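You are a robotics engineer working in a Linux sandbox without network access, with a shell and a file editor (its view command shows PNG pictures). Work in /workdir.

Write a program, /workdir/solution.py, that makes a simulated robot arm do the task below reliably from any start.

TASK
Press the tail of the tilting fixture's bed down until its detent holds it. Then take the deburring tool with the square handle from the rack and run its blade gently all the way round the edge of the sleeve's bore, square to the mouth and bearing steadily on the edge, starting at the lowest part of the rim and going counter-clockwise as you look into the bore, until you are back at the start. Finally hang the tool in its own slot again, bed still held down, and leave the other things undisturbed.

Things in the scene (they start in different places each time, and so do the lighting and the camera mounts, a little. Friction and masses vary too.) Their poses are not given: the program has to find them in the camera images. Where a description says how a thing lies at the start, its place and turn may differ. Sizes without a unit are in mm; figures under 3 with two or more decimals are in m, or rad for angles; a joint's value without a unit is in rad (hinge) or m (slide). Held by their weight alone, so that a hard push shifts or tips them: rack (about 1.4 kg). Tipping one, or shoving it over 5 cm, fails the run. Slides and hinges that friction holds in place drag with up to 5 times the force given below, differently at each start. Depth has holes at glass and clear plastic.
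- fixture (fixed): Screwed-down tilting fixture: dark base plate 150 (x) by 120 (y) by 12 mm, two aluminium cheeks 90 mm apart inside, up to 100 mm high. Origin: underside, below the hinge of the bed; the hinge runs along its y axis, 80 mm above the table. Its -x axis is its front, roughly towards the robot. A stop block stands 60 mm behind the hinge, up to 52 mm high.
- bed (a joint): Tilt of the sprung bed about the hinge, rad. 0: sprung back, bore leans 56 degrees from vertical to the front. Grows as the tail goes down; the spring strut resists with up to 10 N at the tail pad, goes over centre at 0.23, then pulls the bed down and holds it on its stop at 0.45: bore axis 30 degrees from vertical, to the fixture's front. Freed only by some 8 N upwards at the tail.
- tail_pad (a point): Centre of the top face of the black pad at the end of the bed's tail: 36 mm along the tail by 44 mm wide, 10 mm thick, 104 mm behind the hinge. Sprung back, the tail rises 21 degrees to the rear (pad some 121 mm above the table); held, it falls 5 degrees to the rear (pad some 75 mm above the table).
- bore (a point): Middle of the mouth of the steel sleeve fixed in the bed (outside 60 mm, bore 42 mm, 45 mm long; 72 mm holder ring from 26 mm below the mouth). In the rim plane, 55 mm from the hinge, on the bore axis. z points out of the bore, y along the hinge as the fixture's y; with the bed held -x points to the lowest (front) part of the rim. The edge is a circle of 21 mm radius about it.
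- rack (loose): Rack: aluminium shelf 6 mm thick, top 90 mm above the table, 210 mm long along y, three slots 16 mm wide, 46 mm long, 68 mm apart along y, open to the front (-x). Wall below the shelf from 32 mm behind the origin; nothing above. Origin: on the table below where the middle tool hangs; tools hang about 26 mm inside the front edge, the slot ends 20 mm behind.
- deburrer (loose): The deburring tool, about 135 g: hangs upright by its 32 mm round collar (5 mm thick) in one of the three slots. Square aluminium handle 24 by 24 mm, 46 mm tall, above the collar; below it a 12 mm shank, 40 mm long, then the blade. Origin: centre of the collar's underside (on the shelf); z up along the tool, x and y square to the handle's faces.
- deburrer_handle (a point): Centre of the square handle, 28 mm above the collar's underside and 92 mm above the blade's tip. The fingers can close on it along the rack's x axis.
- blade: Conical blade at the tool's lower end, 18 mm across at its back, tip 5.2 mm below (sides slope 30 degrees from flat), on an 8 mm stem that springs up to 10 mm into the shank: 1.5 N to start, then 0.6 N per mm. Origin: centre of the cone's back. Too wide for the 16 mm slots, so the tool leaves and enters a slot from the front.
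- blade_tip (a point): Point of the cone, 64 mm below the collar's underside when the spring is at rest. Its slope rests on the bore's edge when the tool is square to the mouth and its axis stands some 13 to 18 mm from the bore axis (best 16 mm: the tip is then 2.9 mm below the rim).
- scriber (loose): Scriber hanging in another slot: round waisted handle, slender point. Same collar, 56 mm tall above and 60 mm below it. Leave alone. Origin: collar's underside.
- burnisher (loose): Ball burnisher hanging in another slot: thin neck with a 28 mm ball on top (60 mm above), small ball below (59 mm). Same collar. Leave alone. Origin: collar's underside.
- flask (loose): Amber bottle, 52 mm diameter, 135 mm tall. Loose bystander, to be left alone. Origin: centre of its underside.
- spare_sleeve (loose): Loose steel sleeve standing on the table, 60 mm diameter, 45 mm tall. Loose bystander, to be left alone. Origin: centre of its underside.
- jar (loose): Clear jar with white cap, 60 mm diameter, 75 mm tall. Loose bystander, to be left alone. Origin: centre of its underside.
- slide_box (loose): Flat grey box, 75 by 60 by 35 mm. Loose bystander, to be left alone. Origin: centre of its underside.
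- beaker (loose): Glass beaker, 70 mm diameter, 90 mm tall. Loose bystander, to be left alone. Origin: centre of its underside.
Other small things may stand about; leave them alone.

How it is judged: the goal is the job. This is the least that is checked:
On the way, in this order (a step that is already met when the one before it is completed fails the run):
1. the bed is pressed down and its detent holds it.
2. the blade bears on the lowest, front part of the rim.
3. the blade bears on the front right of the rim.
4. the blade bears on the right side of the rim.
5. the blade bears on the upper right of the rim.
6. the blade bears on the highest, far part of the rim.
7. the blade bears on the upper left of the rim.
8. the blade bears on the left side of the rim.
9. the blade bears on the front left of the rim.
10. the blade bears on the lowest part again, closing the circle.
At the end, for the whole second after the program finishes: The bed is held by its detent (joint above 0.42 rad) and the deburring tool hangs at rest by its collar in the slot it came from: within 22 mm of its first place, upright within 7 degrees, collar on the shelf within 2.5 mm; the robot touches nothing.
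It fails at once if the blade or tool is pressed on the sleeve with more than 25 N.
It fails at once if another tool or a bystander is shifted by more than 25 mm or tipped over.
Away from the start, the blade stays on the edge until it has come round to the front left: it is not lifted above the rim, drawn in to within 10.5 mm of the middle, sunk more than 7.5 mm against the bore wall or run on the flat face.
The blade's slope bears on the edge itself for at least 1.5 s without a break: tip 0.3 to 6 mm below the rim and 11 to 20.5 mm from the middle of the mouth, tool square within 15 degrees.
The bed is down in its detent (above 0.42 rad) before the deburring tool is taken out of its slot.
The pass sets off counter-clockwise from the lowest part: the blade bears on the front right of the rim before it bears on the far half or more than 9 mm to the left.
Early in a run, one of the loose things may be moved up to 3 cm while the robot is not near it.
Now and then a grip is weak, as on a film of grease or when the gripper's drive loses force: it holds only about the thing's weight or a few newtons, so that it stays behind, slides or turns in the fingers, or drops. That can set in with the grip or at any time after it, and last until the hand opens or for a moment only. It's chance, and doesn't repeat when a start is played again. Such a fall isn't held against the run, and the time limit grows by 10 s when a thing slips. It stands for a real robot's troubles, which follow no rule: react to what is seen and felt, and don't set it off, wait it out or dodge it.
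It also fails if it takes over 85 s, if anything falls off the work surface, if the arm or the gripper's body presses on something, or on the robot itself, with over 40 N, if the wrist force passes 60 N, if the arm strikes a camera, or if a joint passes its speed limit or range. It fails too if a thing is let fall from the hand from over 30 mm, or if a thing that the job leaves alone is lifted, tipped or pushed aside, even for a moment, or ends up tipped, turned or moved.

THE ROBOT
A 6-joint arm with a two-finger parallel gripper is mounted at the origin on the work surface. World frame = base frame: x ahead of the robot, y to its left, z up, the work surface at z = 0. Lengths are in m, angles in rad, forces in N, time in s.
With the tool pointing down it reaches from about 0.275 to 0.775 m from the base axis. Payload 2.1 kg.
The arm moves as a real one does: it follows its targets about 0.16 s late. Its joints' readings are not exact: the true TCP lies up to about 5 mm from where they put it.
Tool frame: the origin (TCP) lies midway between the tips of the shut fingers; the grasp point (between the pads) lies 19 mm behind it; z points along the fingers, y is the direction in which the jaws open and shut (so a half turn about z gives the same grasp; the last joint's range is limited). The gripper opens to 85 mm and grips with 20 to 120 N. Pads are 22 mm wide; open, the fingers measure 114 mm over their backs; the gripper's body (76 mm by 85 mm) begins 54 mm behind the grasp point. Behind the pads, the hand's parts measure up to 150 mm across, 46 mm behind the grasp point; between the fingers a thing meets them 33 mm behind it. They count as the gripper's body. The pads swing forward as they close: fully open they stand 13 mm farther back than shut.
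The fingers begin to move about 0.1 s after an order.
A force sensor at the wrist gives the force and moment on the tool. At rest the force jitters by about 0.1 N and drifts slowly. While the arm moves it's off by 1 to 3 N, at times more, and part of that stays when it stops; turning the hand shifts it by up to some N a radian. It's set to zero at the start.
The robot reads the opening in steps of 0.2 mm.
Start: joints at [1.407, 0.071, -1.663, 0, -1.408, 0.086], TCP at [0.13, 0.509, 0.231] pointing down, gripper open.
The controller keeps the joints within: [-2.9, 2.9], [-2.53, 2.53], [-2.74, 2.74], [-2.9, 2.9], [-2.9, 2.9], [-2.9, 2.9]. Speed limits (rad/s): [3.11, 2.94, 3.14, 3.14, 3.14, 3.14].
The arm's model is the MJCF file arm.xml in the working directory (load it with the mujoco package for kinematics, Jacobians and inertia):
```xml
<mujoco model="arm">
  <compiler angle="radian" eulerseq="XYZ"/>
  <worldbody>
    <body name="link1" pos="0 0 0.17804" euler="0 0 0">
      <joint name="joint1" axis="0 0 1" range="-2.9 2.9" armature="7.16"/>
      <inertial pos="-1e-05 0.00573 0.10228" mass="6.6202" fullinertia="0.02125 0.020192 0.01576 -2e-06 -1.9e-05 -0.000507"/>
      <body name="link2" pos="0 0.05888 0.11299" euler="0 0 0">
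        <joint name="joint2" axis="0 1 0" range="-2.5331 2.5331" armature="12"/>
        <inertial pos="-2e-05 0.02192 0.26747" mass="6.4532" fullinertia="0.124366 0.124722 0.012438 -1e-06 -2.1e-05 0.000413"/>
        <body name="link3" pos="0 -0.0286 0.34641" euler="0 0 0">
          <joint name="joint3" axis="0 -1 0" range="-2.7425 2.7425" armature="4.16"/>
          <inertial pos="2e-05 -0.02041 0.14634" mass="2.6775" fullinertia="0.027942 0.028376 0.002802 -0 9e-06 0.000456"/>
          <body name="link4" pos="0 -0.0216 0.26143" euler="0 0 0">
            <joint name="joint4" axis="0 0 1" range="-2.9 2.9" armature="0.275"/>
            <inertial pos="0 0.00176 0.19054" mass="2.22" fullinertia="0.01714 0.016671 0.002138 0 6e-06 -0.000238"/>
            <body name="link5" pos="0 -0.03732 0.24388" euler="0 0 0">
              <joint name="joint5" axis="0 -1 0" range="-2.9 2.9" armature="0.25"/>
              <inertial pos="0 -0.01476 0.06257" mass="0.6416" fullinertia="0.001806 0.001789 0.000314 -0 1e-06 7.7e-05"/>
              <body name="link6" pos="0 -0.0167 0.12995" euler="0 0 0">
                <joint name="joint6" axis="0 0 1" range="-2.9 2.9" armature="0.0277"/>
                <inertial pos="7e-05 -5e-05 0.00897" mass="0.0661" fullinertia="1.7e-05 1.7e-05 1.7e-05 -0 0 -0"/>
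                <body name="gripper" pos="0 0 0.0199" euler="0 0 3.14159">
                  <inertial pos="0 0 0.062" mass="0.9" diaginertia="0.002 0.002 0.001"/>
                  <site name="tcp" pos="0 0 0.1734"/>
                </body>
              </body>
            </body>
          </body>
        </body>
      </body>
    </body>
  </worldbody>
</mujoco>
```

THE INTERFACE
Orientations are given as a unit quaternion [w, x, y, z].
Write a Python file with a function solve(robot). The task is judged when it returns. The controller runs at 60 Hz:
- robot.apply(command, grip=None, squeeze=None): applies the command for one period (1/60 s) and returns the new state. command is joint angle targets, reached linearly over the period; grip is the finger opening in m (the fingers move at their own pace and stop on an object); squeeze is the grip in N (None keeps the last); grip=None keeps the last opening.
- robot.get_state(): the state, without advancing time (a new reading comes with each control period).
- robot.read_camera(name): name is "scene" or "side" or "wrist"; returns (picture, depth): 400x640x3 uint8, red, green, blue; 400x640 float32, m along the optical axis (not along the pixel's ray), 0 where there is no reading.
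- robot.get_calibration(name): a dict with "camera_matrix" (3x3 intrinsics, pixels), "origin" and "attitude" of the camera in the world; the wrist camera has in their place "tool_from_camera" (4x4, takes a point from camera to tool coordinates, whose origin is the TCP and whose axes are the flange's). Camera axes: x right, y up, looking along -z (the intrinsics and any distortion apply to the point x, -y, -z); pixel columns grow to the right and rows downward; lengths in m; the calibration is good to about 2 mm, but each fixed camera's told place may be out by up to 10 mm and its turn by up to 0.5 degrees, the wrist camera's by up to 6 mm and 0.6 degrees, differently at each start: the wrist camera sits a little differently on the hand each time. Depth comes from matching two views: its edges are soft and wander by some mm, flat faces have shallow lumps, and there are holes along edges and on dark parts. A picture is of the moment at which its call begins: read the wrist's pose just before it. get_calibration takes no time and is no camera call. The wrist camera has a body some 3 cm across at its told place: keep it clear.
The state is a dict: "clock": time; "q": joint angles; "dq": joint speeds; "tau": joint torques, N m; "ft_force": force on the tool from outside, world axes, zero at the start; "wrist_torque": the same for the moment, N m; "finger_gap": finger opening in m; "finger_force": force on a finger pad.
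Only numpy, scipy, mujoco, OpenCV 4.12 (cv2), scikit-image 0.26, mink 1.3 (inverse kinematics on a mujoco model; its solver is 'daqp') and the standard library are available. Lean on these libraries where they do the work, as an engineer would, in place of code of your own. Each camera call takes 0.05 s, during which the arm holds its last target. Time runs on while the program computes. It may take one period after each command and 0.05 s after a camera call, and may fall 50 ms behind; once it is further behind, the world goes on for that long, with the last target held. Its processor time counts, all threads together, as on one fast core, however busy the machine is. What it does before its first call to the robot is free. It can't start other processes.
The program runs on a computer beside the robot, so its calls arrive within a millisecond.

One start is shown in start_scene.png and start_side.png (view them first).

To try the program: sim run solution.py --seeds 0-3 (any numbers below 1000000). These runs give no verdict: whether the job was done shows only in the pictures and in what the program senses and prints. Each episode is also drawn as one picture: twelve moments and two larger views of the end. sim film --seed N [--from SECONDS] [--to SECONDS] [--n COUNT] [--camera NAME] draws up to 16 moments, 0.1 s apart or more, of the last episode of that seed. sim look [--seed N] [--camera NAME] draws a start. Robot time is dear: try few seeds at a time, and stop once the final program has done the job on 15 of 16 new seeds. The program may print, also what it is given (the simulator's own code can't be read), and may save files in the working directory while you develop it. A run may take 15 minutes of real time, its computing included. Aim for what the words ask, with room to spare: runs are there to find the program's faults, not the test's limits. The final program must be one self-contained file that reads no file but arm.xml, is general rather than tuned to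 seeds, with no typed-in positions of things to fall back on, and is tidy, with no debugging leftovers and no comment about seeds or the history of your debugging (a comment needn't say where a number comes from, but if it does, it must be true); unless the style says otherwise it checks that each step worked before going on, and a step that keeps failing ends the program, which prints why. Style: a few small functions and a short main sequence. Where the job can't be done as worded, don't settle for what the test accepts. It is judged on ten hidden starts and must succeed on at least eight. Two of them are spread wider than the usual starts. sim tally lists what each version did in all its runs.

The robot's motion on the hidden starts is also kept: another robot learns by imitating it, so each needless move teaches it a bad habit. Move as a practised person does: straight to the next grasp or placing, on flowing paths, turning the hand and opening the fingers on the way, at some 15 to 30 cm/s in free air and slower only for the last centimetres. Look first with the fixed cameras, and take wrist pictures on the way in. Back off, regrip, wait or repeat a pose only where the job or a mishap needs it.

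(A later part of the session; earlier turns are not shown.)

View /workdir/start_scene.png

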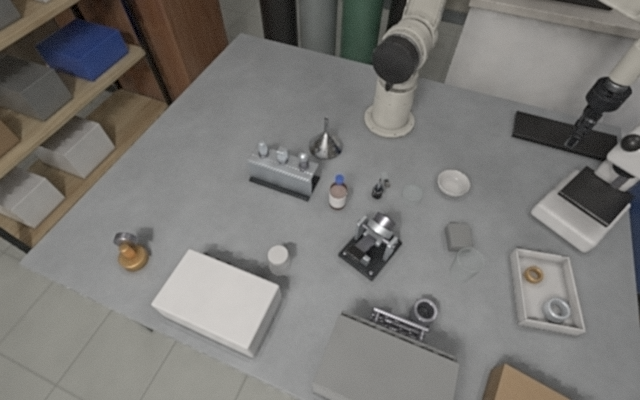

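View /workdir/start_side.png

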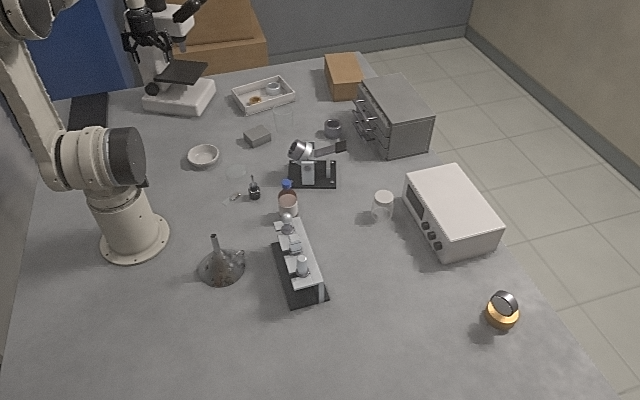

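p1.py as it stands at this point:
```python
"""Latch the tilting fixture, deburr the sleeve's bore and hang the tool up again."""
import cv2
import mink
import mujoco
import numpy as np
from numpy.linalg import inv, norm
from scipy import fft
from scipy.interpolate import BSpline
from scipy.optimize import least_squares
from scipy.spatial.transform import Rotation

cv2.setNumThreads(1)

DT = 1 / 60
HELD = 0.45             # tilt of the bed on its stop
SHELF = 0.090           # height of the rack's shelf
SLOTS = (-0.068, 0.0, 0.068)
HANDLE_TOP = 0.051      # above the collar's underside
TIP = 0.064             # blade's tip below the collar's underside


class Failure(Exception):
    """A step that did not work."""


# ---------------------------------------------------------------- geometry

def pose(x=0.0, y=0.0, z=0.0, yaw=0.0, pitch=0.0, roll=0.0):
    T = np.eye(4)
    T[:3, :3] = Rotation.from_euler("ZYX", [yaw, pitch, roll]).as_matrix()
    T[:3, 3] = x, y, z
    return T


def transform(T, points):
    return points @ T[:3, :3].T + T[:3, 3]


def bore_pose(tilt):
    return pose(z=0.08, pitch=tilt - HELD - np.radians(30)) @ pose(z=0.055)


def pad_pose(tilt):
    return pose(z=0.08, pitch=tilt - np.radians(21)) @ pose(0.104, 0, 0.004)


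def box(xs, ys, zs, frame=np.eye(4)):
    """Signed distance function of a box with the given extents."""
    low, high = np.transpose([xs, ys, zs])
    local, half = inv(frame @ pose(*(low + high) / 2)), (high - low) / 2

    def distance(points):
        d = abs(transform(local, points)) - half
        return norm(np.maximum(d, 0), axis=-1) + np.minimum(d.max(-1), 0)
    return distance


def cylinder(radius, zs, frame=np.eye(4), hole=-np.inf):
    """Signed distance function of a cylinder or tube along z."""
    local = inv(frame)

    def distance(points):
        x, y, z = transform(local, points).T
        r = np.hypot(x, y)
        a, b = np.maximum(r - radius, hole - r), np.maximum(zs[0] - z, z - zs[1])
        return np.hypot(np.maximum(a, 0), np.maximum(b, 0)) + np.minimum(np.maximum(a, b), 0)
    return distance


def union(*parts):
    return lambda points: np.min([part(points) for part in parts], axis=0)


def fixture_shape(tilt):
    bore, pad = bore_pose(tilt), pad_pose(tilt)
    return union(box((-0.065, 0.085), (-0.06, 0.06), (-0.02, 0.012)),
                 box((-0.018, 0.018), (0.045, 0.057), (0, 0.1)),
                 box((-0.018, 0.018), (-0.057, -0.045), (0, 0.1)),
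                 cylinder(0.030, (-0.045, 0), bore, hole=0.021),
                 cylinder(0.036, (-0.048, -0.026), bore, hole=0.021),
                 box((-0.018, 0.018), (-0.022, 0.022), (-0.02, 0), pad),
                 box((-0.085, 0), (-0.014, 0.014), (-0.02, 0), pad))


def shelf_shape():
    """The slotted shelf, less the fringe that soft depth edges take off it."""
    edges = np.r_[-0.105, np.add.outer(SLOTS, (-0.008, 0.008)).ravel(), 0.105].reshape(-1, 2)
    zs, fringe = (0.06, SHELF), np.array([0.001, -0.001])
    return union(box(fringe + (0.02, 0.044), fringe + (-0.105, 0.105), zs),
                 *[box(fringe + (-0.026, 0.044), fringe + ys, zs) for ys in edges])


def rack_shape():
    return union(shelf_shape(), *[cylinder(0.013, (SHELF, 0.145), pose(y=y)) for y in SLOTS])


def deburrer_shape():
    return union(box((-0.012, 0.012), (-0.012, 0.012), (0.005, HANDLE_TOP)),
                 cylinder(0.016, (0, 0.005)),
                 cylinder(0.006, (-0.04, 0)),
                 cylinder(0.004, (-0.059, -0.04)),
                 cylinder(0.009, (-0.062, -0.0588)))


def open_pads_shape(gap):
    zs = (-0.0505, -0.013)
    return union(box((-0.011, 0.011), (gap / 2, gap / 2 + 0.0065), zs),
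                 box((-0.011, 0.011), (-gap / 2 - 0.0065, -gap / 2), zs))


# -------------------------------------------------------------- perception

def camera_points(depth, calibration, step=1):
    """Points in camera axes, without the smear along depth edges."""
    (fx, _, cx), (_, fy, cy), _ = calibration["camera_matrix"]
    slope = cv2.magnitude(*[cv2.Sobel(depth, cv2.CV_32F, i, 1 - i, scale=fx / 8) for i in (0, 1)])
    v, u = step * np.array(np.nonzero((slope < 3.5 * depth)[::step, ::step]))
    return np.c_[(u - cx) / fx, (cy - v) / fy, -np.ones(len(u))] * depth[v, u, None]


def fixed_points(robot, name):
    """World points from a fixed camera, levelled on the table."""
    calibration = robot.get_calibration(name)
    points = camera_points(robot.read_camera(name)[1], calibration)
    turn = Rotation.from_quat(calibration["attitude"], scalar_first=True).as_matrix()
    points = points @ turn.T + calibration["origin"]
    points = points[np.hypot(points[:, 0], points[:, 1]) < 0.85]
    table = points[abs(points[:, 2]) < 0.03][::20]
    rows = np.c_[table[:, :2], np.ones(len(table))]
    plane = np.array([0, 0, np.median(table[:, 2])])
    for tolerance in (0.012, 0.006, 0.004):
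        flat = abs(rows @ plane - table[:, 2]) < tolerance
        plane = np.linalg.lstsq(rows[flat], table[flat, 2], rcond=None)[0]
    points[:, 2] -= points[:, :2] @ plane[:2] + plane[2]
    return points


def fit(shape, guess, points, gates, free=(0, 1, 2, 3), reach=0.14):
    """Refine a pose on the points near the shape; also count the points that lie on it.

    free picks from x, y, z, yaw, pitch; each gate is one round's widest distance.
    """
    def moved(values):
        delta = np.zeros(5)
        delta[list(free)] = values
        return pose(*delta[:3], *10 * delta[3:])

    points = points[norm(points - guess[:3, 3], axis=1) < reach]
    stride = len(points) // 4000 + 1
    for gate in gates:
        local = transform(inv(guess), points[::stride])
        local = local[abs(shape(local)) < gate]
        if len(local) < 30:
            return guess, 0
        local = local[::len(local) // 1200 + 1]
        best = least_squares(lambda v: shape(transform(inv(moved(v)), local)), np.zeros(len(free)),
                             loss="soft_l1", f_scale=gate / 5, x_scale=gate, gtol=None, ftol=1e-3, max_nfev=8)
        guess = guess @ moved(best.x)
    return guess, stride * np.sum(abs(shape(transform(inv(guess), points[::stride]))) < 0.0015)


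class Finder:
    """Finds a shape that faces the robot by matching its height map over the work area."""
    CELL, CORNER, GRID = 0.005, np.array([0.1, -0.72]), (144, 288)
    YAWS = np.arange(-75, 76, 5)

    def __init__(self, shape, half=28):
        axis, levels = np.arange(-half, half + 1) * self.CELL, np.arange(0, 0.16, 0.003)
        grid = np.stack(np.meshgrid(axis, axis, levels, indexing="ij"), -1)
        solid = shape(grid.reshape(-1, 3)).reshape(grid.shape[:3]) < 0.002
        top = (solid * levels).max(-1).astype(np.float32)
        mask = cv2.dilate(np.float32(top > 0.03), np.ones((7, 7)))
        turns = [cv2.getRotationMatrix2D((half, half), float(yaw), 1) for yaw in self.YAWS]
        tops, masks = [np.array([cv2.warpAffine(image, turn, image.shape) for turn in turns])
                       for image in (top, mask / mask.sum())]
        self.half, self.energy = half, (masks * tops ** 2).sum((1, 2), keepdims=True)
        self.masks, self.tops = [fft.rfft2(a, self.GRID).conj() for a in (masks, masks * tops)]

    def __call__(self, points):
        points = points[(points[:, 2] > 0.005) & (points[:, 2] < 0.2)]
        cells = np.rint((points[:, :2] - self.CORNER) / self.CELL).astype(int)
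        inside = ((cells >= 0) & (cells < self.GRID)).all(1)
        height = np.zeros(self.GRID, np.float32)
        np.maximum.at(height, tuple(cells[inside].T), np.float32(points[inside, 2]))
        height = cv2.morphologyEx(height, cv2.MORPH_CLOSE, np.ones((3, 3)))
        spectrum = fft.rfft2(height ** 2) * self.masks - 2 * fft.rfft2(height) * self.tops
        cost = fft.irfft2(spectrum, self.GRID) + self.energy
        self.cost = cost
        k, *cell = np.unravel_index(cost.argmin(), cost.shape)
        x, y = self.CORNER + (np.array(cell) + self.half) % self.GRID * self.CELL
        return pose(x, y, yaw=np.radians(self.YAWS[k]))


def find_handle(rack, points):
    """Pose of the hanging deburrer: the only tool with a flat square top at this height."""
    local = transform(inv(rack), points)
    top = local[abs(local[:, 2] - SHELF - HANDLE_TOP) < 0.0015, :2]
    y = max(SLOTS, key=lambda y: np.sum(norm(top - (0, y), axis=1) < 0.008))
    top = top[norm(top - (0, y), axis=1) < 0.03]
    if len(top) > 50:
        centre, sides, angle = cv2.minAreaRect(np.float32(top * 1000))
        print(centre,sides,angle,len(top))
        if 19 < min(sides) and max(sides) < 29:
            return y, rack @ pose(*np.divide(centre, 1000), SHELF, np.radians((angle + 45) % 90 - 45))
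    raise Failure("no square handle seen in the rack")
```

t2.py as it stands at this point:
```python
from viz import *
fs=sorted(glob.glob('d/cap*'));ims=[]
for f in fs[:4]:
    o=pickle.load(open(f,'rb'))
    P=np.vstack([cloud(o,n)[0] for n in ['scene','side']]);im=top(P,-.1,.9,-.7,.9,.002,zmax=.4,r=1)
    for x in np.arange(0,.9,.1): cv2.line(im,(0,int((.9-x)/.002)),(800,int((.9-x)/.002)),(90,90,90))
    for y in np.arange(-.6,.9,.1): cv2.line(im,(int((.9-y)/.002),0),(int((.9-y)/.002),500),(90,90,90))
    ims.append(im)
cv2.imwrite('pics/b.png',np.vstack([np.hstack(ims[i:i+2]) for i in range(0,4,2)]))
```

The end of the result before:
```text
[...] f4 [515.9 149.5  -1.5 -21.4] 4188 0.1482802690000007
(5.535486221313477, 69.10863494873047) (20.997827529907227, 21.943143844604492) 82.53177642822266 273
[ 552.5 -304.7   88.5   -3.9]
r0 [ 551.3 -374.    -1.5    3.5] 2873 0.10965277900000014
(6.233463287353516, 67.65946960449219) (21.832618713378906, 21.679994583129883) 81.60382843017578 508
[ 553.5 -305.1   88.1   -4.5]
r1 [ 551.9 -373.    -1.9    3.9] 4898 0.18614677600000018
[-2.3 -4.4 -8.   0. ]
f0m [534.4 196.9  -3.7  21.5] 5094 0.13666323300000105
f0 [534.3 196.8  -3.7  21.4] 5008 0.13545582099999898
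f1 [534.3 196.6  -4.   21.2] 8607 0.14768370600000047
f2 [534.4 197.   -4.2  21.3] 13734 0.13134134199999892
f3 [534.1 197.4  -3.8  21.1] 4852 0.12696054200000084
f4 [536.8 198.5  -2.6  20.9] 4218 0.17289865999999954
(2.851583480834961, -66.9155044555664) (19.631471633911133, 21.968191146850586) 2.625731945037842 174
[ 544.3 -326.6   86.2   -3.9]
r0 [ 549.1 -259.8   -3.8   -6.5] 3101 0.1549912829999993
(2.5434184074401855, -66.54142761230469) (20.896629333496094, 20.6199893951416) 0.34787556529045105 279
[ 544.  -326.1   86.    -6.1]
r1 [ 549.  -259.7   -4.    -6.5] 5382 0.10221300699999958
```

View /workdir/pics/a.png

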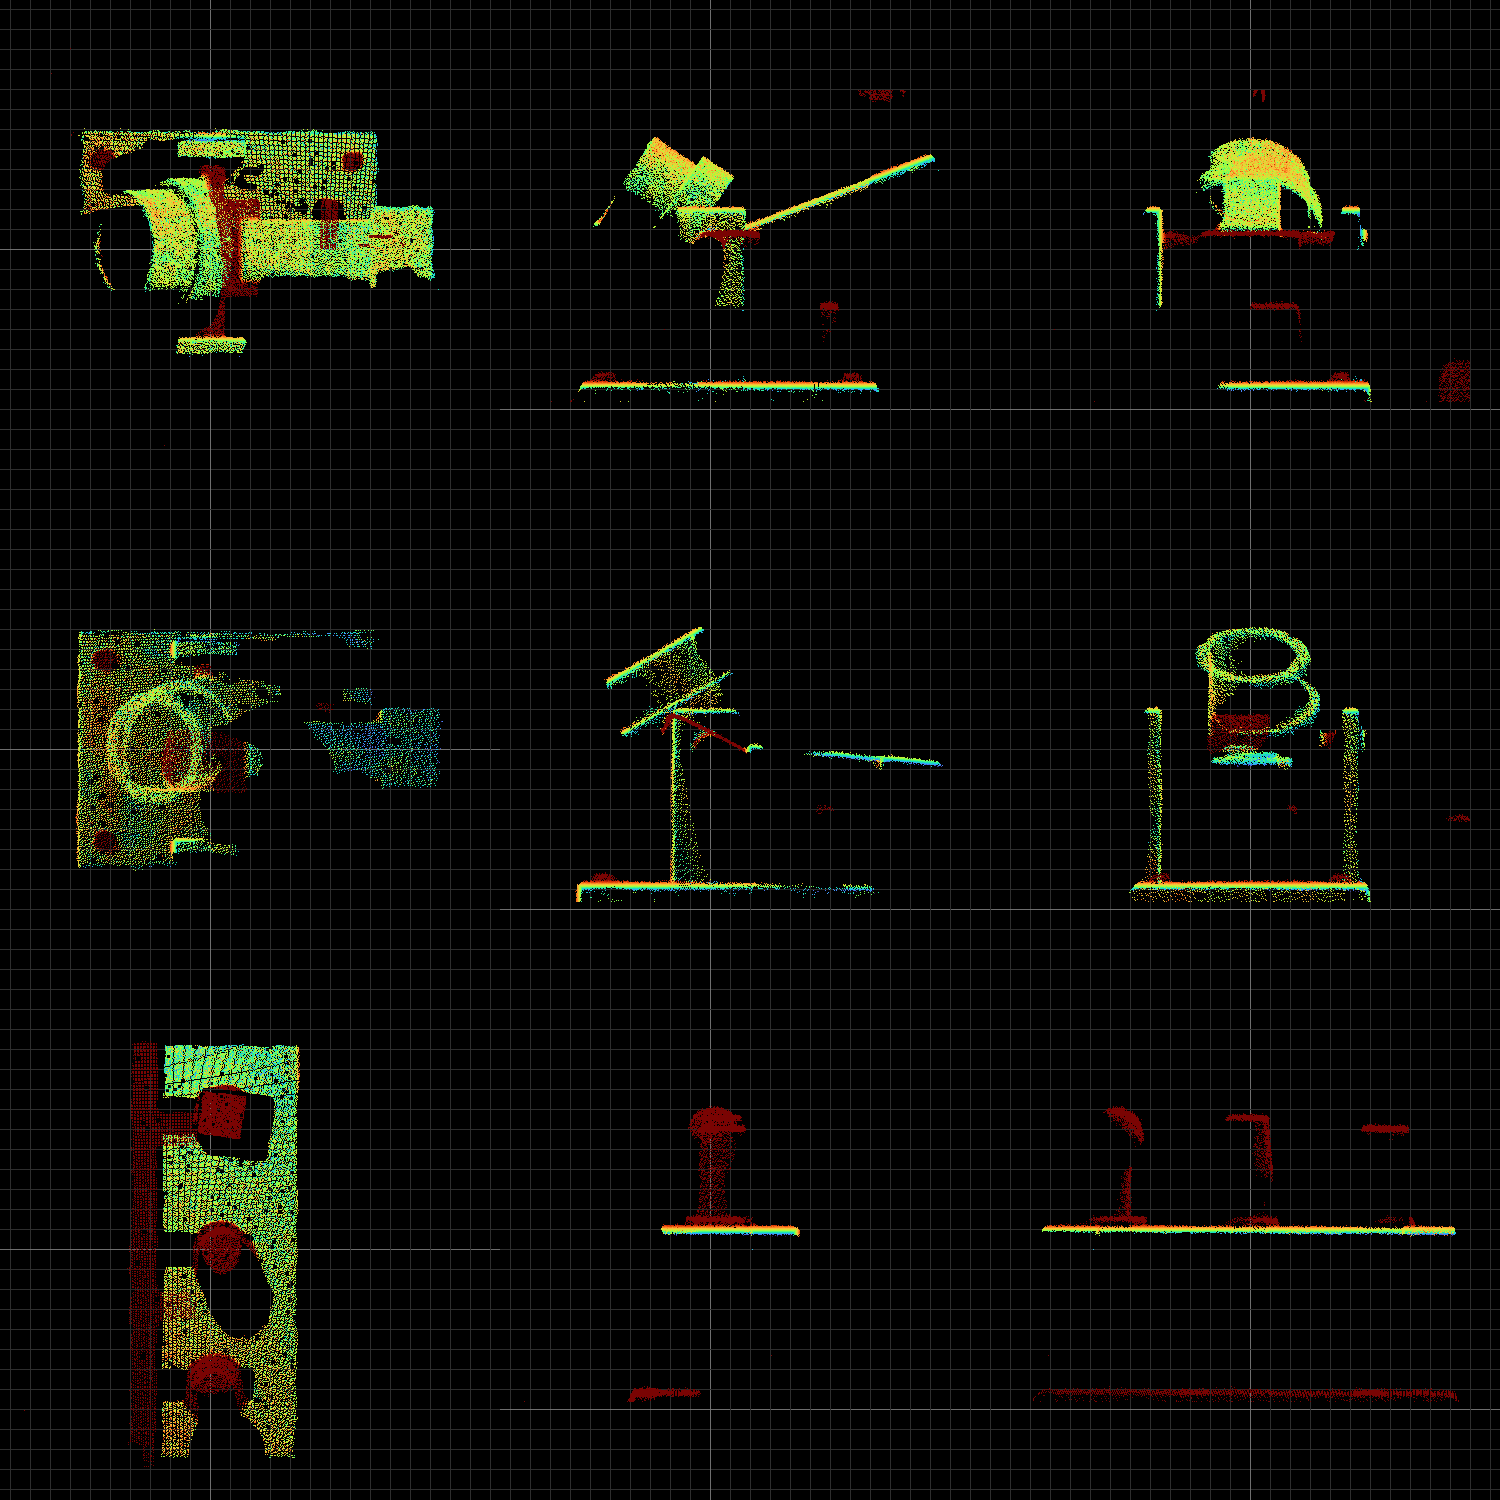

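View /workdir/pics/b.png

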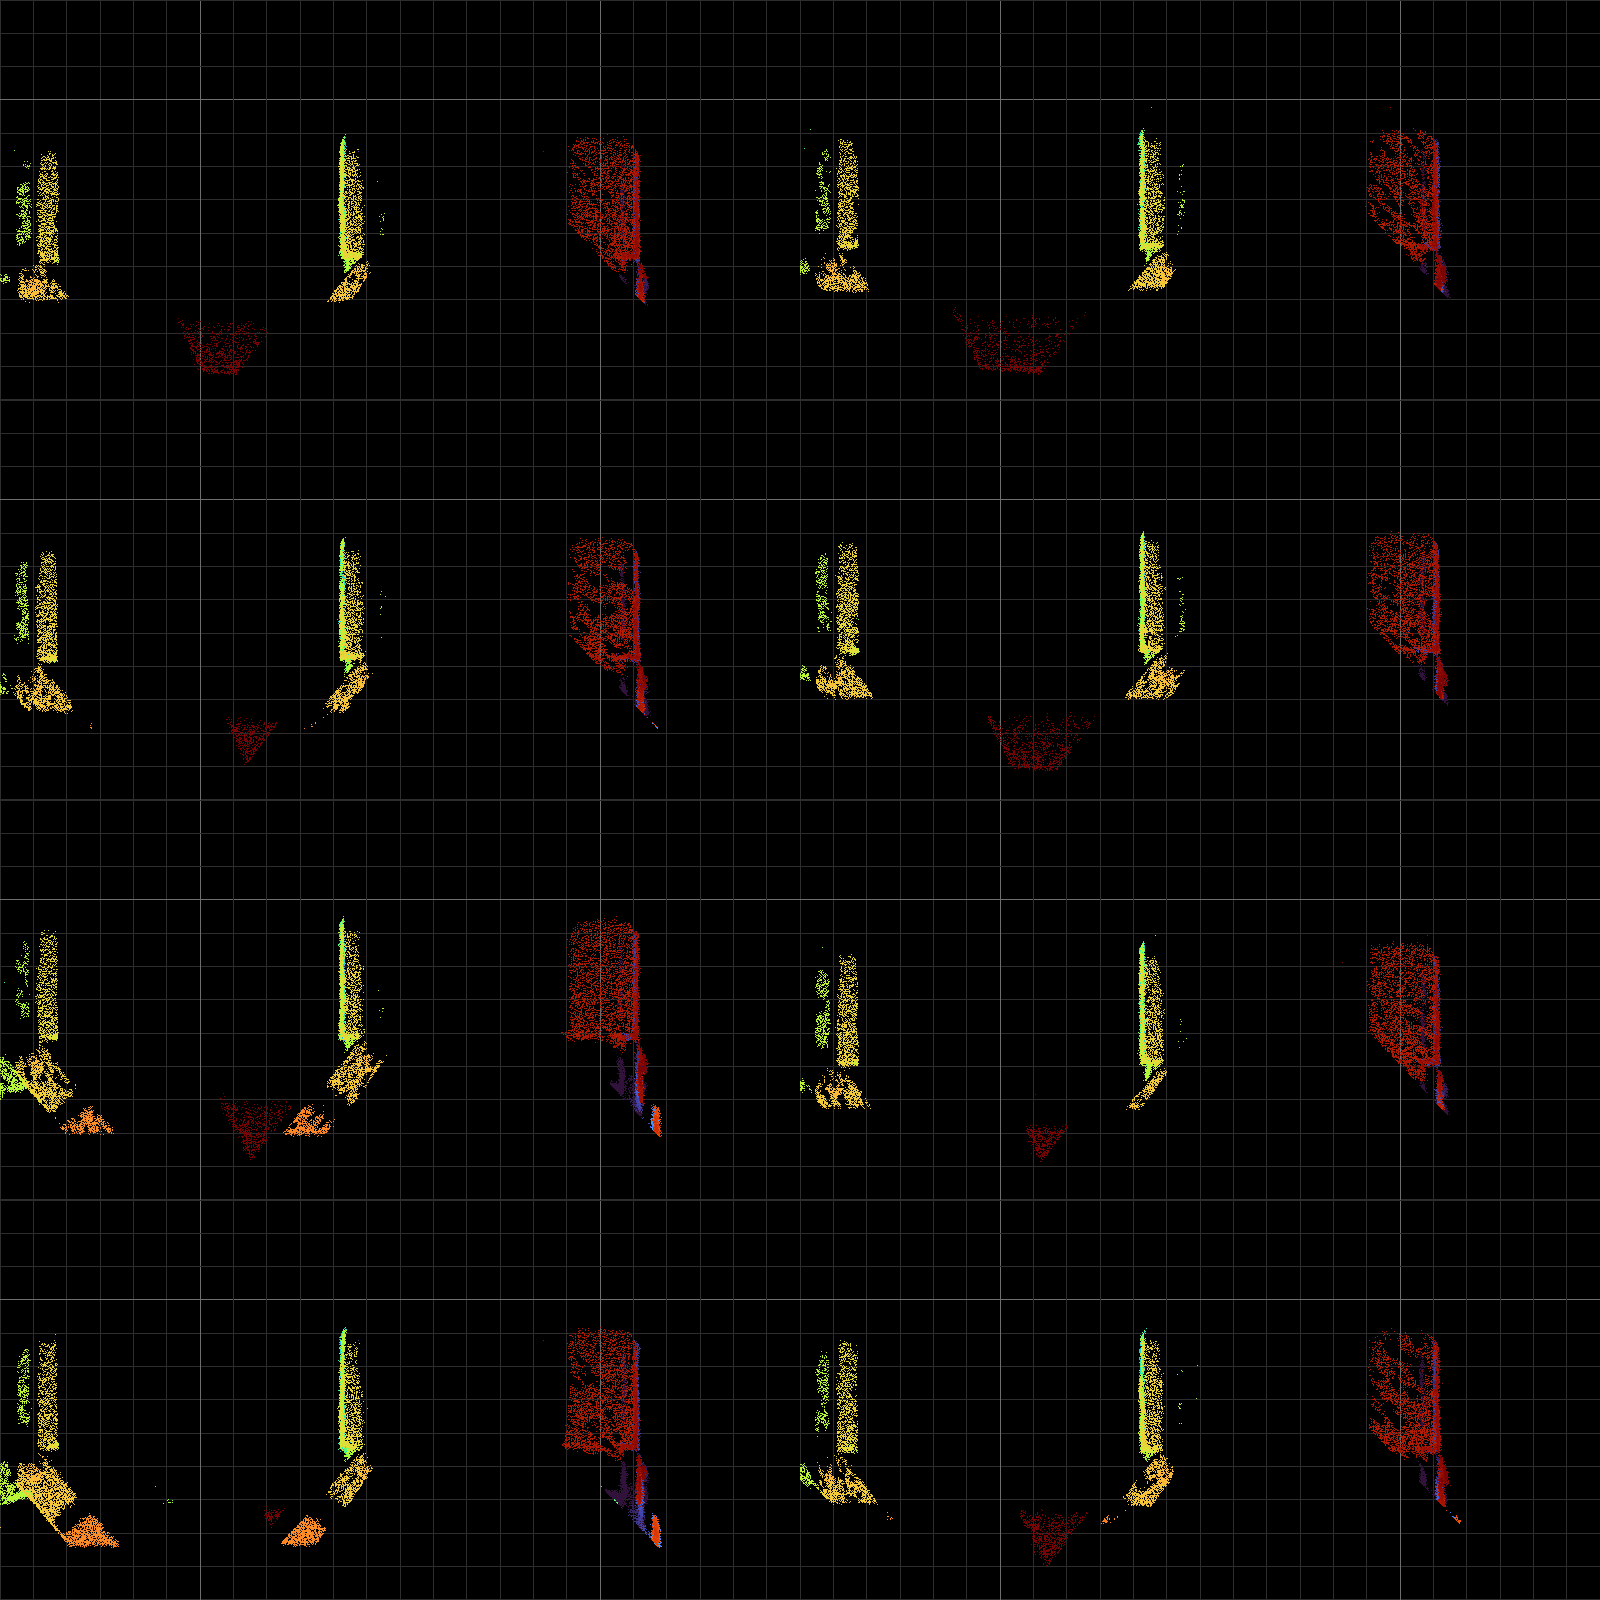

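```bash
cd /workdir; python - <<'E'
s=open('p1.py').read()
s=s.replace("points[:, 1]) < 0.85]","points[:, 1]) < 1.0]")
s=s.replace("(144, 288)","(180, 288)")
s=s.replace("def camera_points(depth, calibration, step=1):","def camera_points(depth, calibration, step=1, steepest=3.5):").replace("slope < 3.5 * depth","slope < steepest * depth")
s=s.replace("robot.read_camera(name)[1], calibration)","robot.read_camera(name)[1], calibration, steepest=6)")
s=s.replace('''def open_pads_shape(gap):
    zs = (-0.0505, -0.013)
''','''def pads_shape(gap):
    zs = (-0.06, 0)
''')
s=s.replace("        print(centre,sides,angle,len(top))\n","")
s=s.replace("19 < min(sides)","17 < min(sides)")
s=s.replace('''class Finder:''','''def wrist_mount(robot):
    """Camera-to-tool transform, corrected by where the fully open finger pads are seen."""
    calibration = robot.get_calibration("wrist")
    told, pads = calibration["tool_from_camera"], pads_shape(robot.get_state()["finger_gap"])
    points = transform(told, camera_points(robot.read_camera("wrist")[1], calibration))
    points = points[(points[:, 2] > -0.04) & (points[:, 2] < 0)]
    seen, count = fit(pads, np.eye(4), points, (0.008, 0.002), free=(0, 1))
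    if count < 500:
        raise Failure("the wrist camera does not see the fingers")
    on_pads = abs(pads(transform(inv(seen), points))) < 0.001
    seen[2, 3] = np.percentile(points[on_pads, 2], 99) + 0.0155
    return inv(seen) @ told


class Finder:''')
s=s.replace('''        cost = fft.irfft2(spectrum, self.GRID) + self.energy
        self.cost = cost
        k, *cell = np.unravel_index(cost.argmin(), cost.shape)
        x, y = self.CORNER + (np.array(cell) + self.half) % self.GRID * self.CELL
        return pose(x, y, yaw=np.radians(self.YAWS[k]))''','''        cost = fft.irfft2(spectrum, self.GRID) + self.energy
        cost[:, norm(self.places, axis=-1) > 0.76] = np.inf
        self.cost = cost
        k, i, j = np.unravel_index(cost.argmin(), cost.shape)
        return pose(*self.places[i, j], yaw=np.radians(self.YAWS[k]))''')
s=s.replace('''        self.half, self.energy = half, (masks * tops ** 2).sum((1, 2), keepdims=True)
''','''        self.places = self.CORNER + (np.moveaxis(np.indices(self.GRID), 0, -1) + half) * self.CELL
        self.energy = (masks * tops ** 2).sum((1, 2), keepdims=True)
''')
s=s.replace("        spectrum = fft","        self.height=height\n        spectrum = fft")
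open('p1.py','w').write(s)
E
cat > t6.py <<'E'
from p1 import *
import pickle,glob,time
np.set_printoptions(precision=2,suppress=True,linewidth=200)
def xyz(T): return np.round([*T[:3,3]*1000,np.degrees(np.arctan2(T[1,0],T[0,0]))],1)
class Rb:
    def __init__(s,o): s.o=o
    def get_calibration(s,n): return s.o[n+'_cal']
    def read_camera(s,n): return s.o[n]
    def get_state(s): return s.o['state']
ff,fr=Finder(fixture_shape(0)),Finder(rack_shape())
def margin(f):
    c=f.cost.min(0);i=np.unravel_index(c.argmin(),c.shape);a=c[i];c[max(i[0]-16,0):i[0]+16,max(i[1]-35,0):i[1]+35]=9;return np.sqrt([a,c.min()])*1e3,f.places[np.unravel_index(c.argmin(),c.shape)]
ims=[]
for f in sorted(glob.glob('d/cap*')):
    o=pickle.load(open(f,'rb'))
    P=np.vstack([fixed_points(Rb(o),n) for n in ('scene','side')])
    F=ff(P);R=fr(P);C=wrist_mount(Rb(o))
    Q=transform(C,camera_points(o['wrist'][1],o['wrist_cal']));z=Q[(Q[:,1]>.044)&(Q[:,1]<.047)&(Q[:,0]<.009)&(Q[:,2]>-.056),2]
    print(xyz(F),*margin(ff),xyz(R),*margin(fr),xyz(o['wrist_cal']['tool_from_camera']@inv(C)),np.median(z[z<-.045])*1e3)
    ims.append(cv2.resize(cv2.applyColorMap(np.uint8(np.clip(fr.height/.16*255,0,255)),cv2.COLORMAP_TURBO)[::-1,::-1],None,fx=2,fy=2,interpolation=0))
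cv2.imwrite('pics/b.png',np.vstack([np.hstack(ims[i:i+2]) for i in range(0,8,2)]))
E
python t6.py
```

View /workdir/pics/b.png

```text
[515. 140.   0. -20.] [34.85 49.41] [ 0.56 -0.33] [ 550. -375.    0.    5.] [22.66 48.94] [0.54 0.12] [-3.1  1.5 -3.3  0. ] -50.80118777920353
[560.  25.   0. -20.] [32.09 44.65] [ 0.43 -0.42] [ 440. -375.    0.  -20.] [26.54 49.4 ] [0.59 0.01] [-4.8  0.4 -2.2  0. ] -49.93868528258434
[485. 110.   0.   5.] [31.05 45.68] [ 0.45 -0.43] [ 450. -390.    0.  -15.] [20.97 51.53] [0.52 0.11] [ 0.2  0.  -3.7 -0. ] -50.66249848825104
[535. 190.   0.  20.] [28.98 48.28] [ 0.56 -0.31] [ 555. -265.    0.   -5.] [26.94 48.74] [0.57 0.21] [-2.3 -4.4 -3.4 -0. ] -50.428123459657805
[495. 190.   0. -20.] [31.34 46.2 ] [ 0.47 -0.27] [ 475. -250.    0.  -15.] [22.52 48.63] [0.52 0.17] [ 0.9 -0.3  2.5  0. ] -49.970097107149655
[480. 130.   0.  -5.] [34.59 48.44] [ 0.44 -0.29] [ 430. -245.    0.  -10.] [28.06 51.5 ] [0.51 0.11] [-0.1  1.5 -5.6 -0. ] -51.731052167511656
[490.  -5.   0. -10.] [27.78 49.23] [ 0.56 -0.38] [ 555. -335.    0.  -20.] [36.43 48.82] [ 0.51 -0.02] [3.8 0.9 0.4 0. ] -50.24541943119859
[535. 215.   0. -10.] [29.62 47.73] [ 0.53 -0.35] [ 525. -370.    0.    5.] [22.16 49.65] [0.56 0.2 ] [-0.2 -2.1 -3.9  0. ] -49.7353938204185
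```

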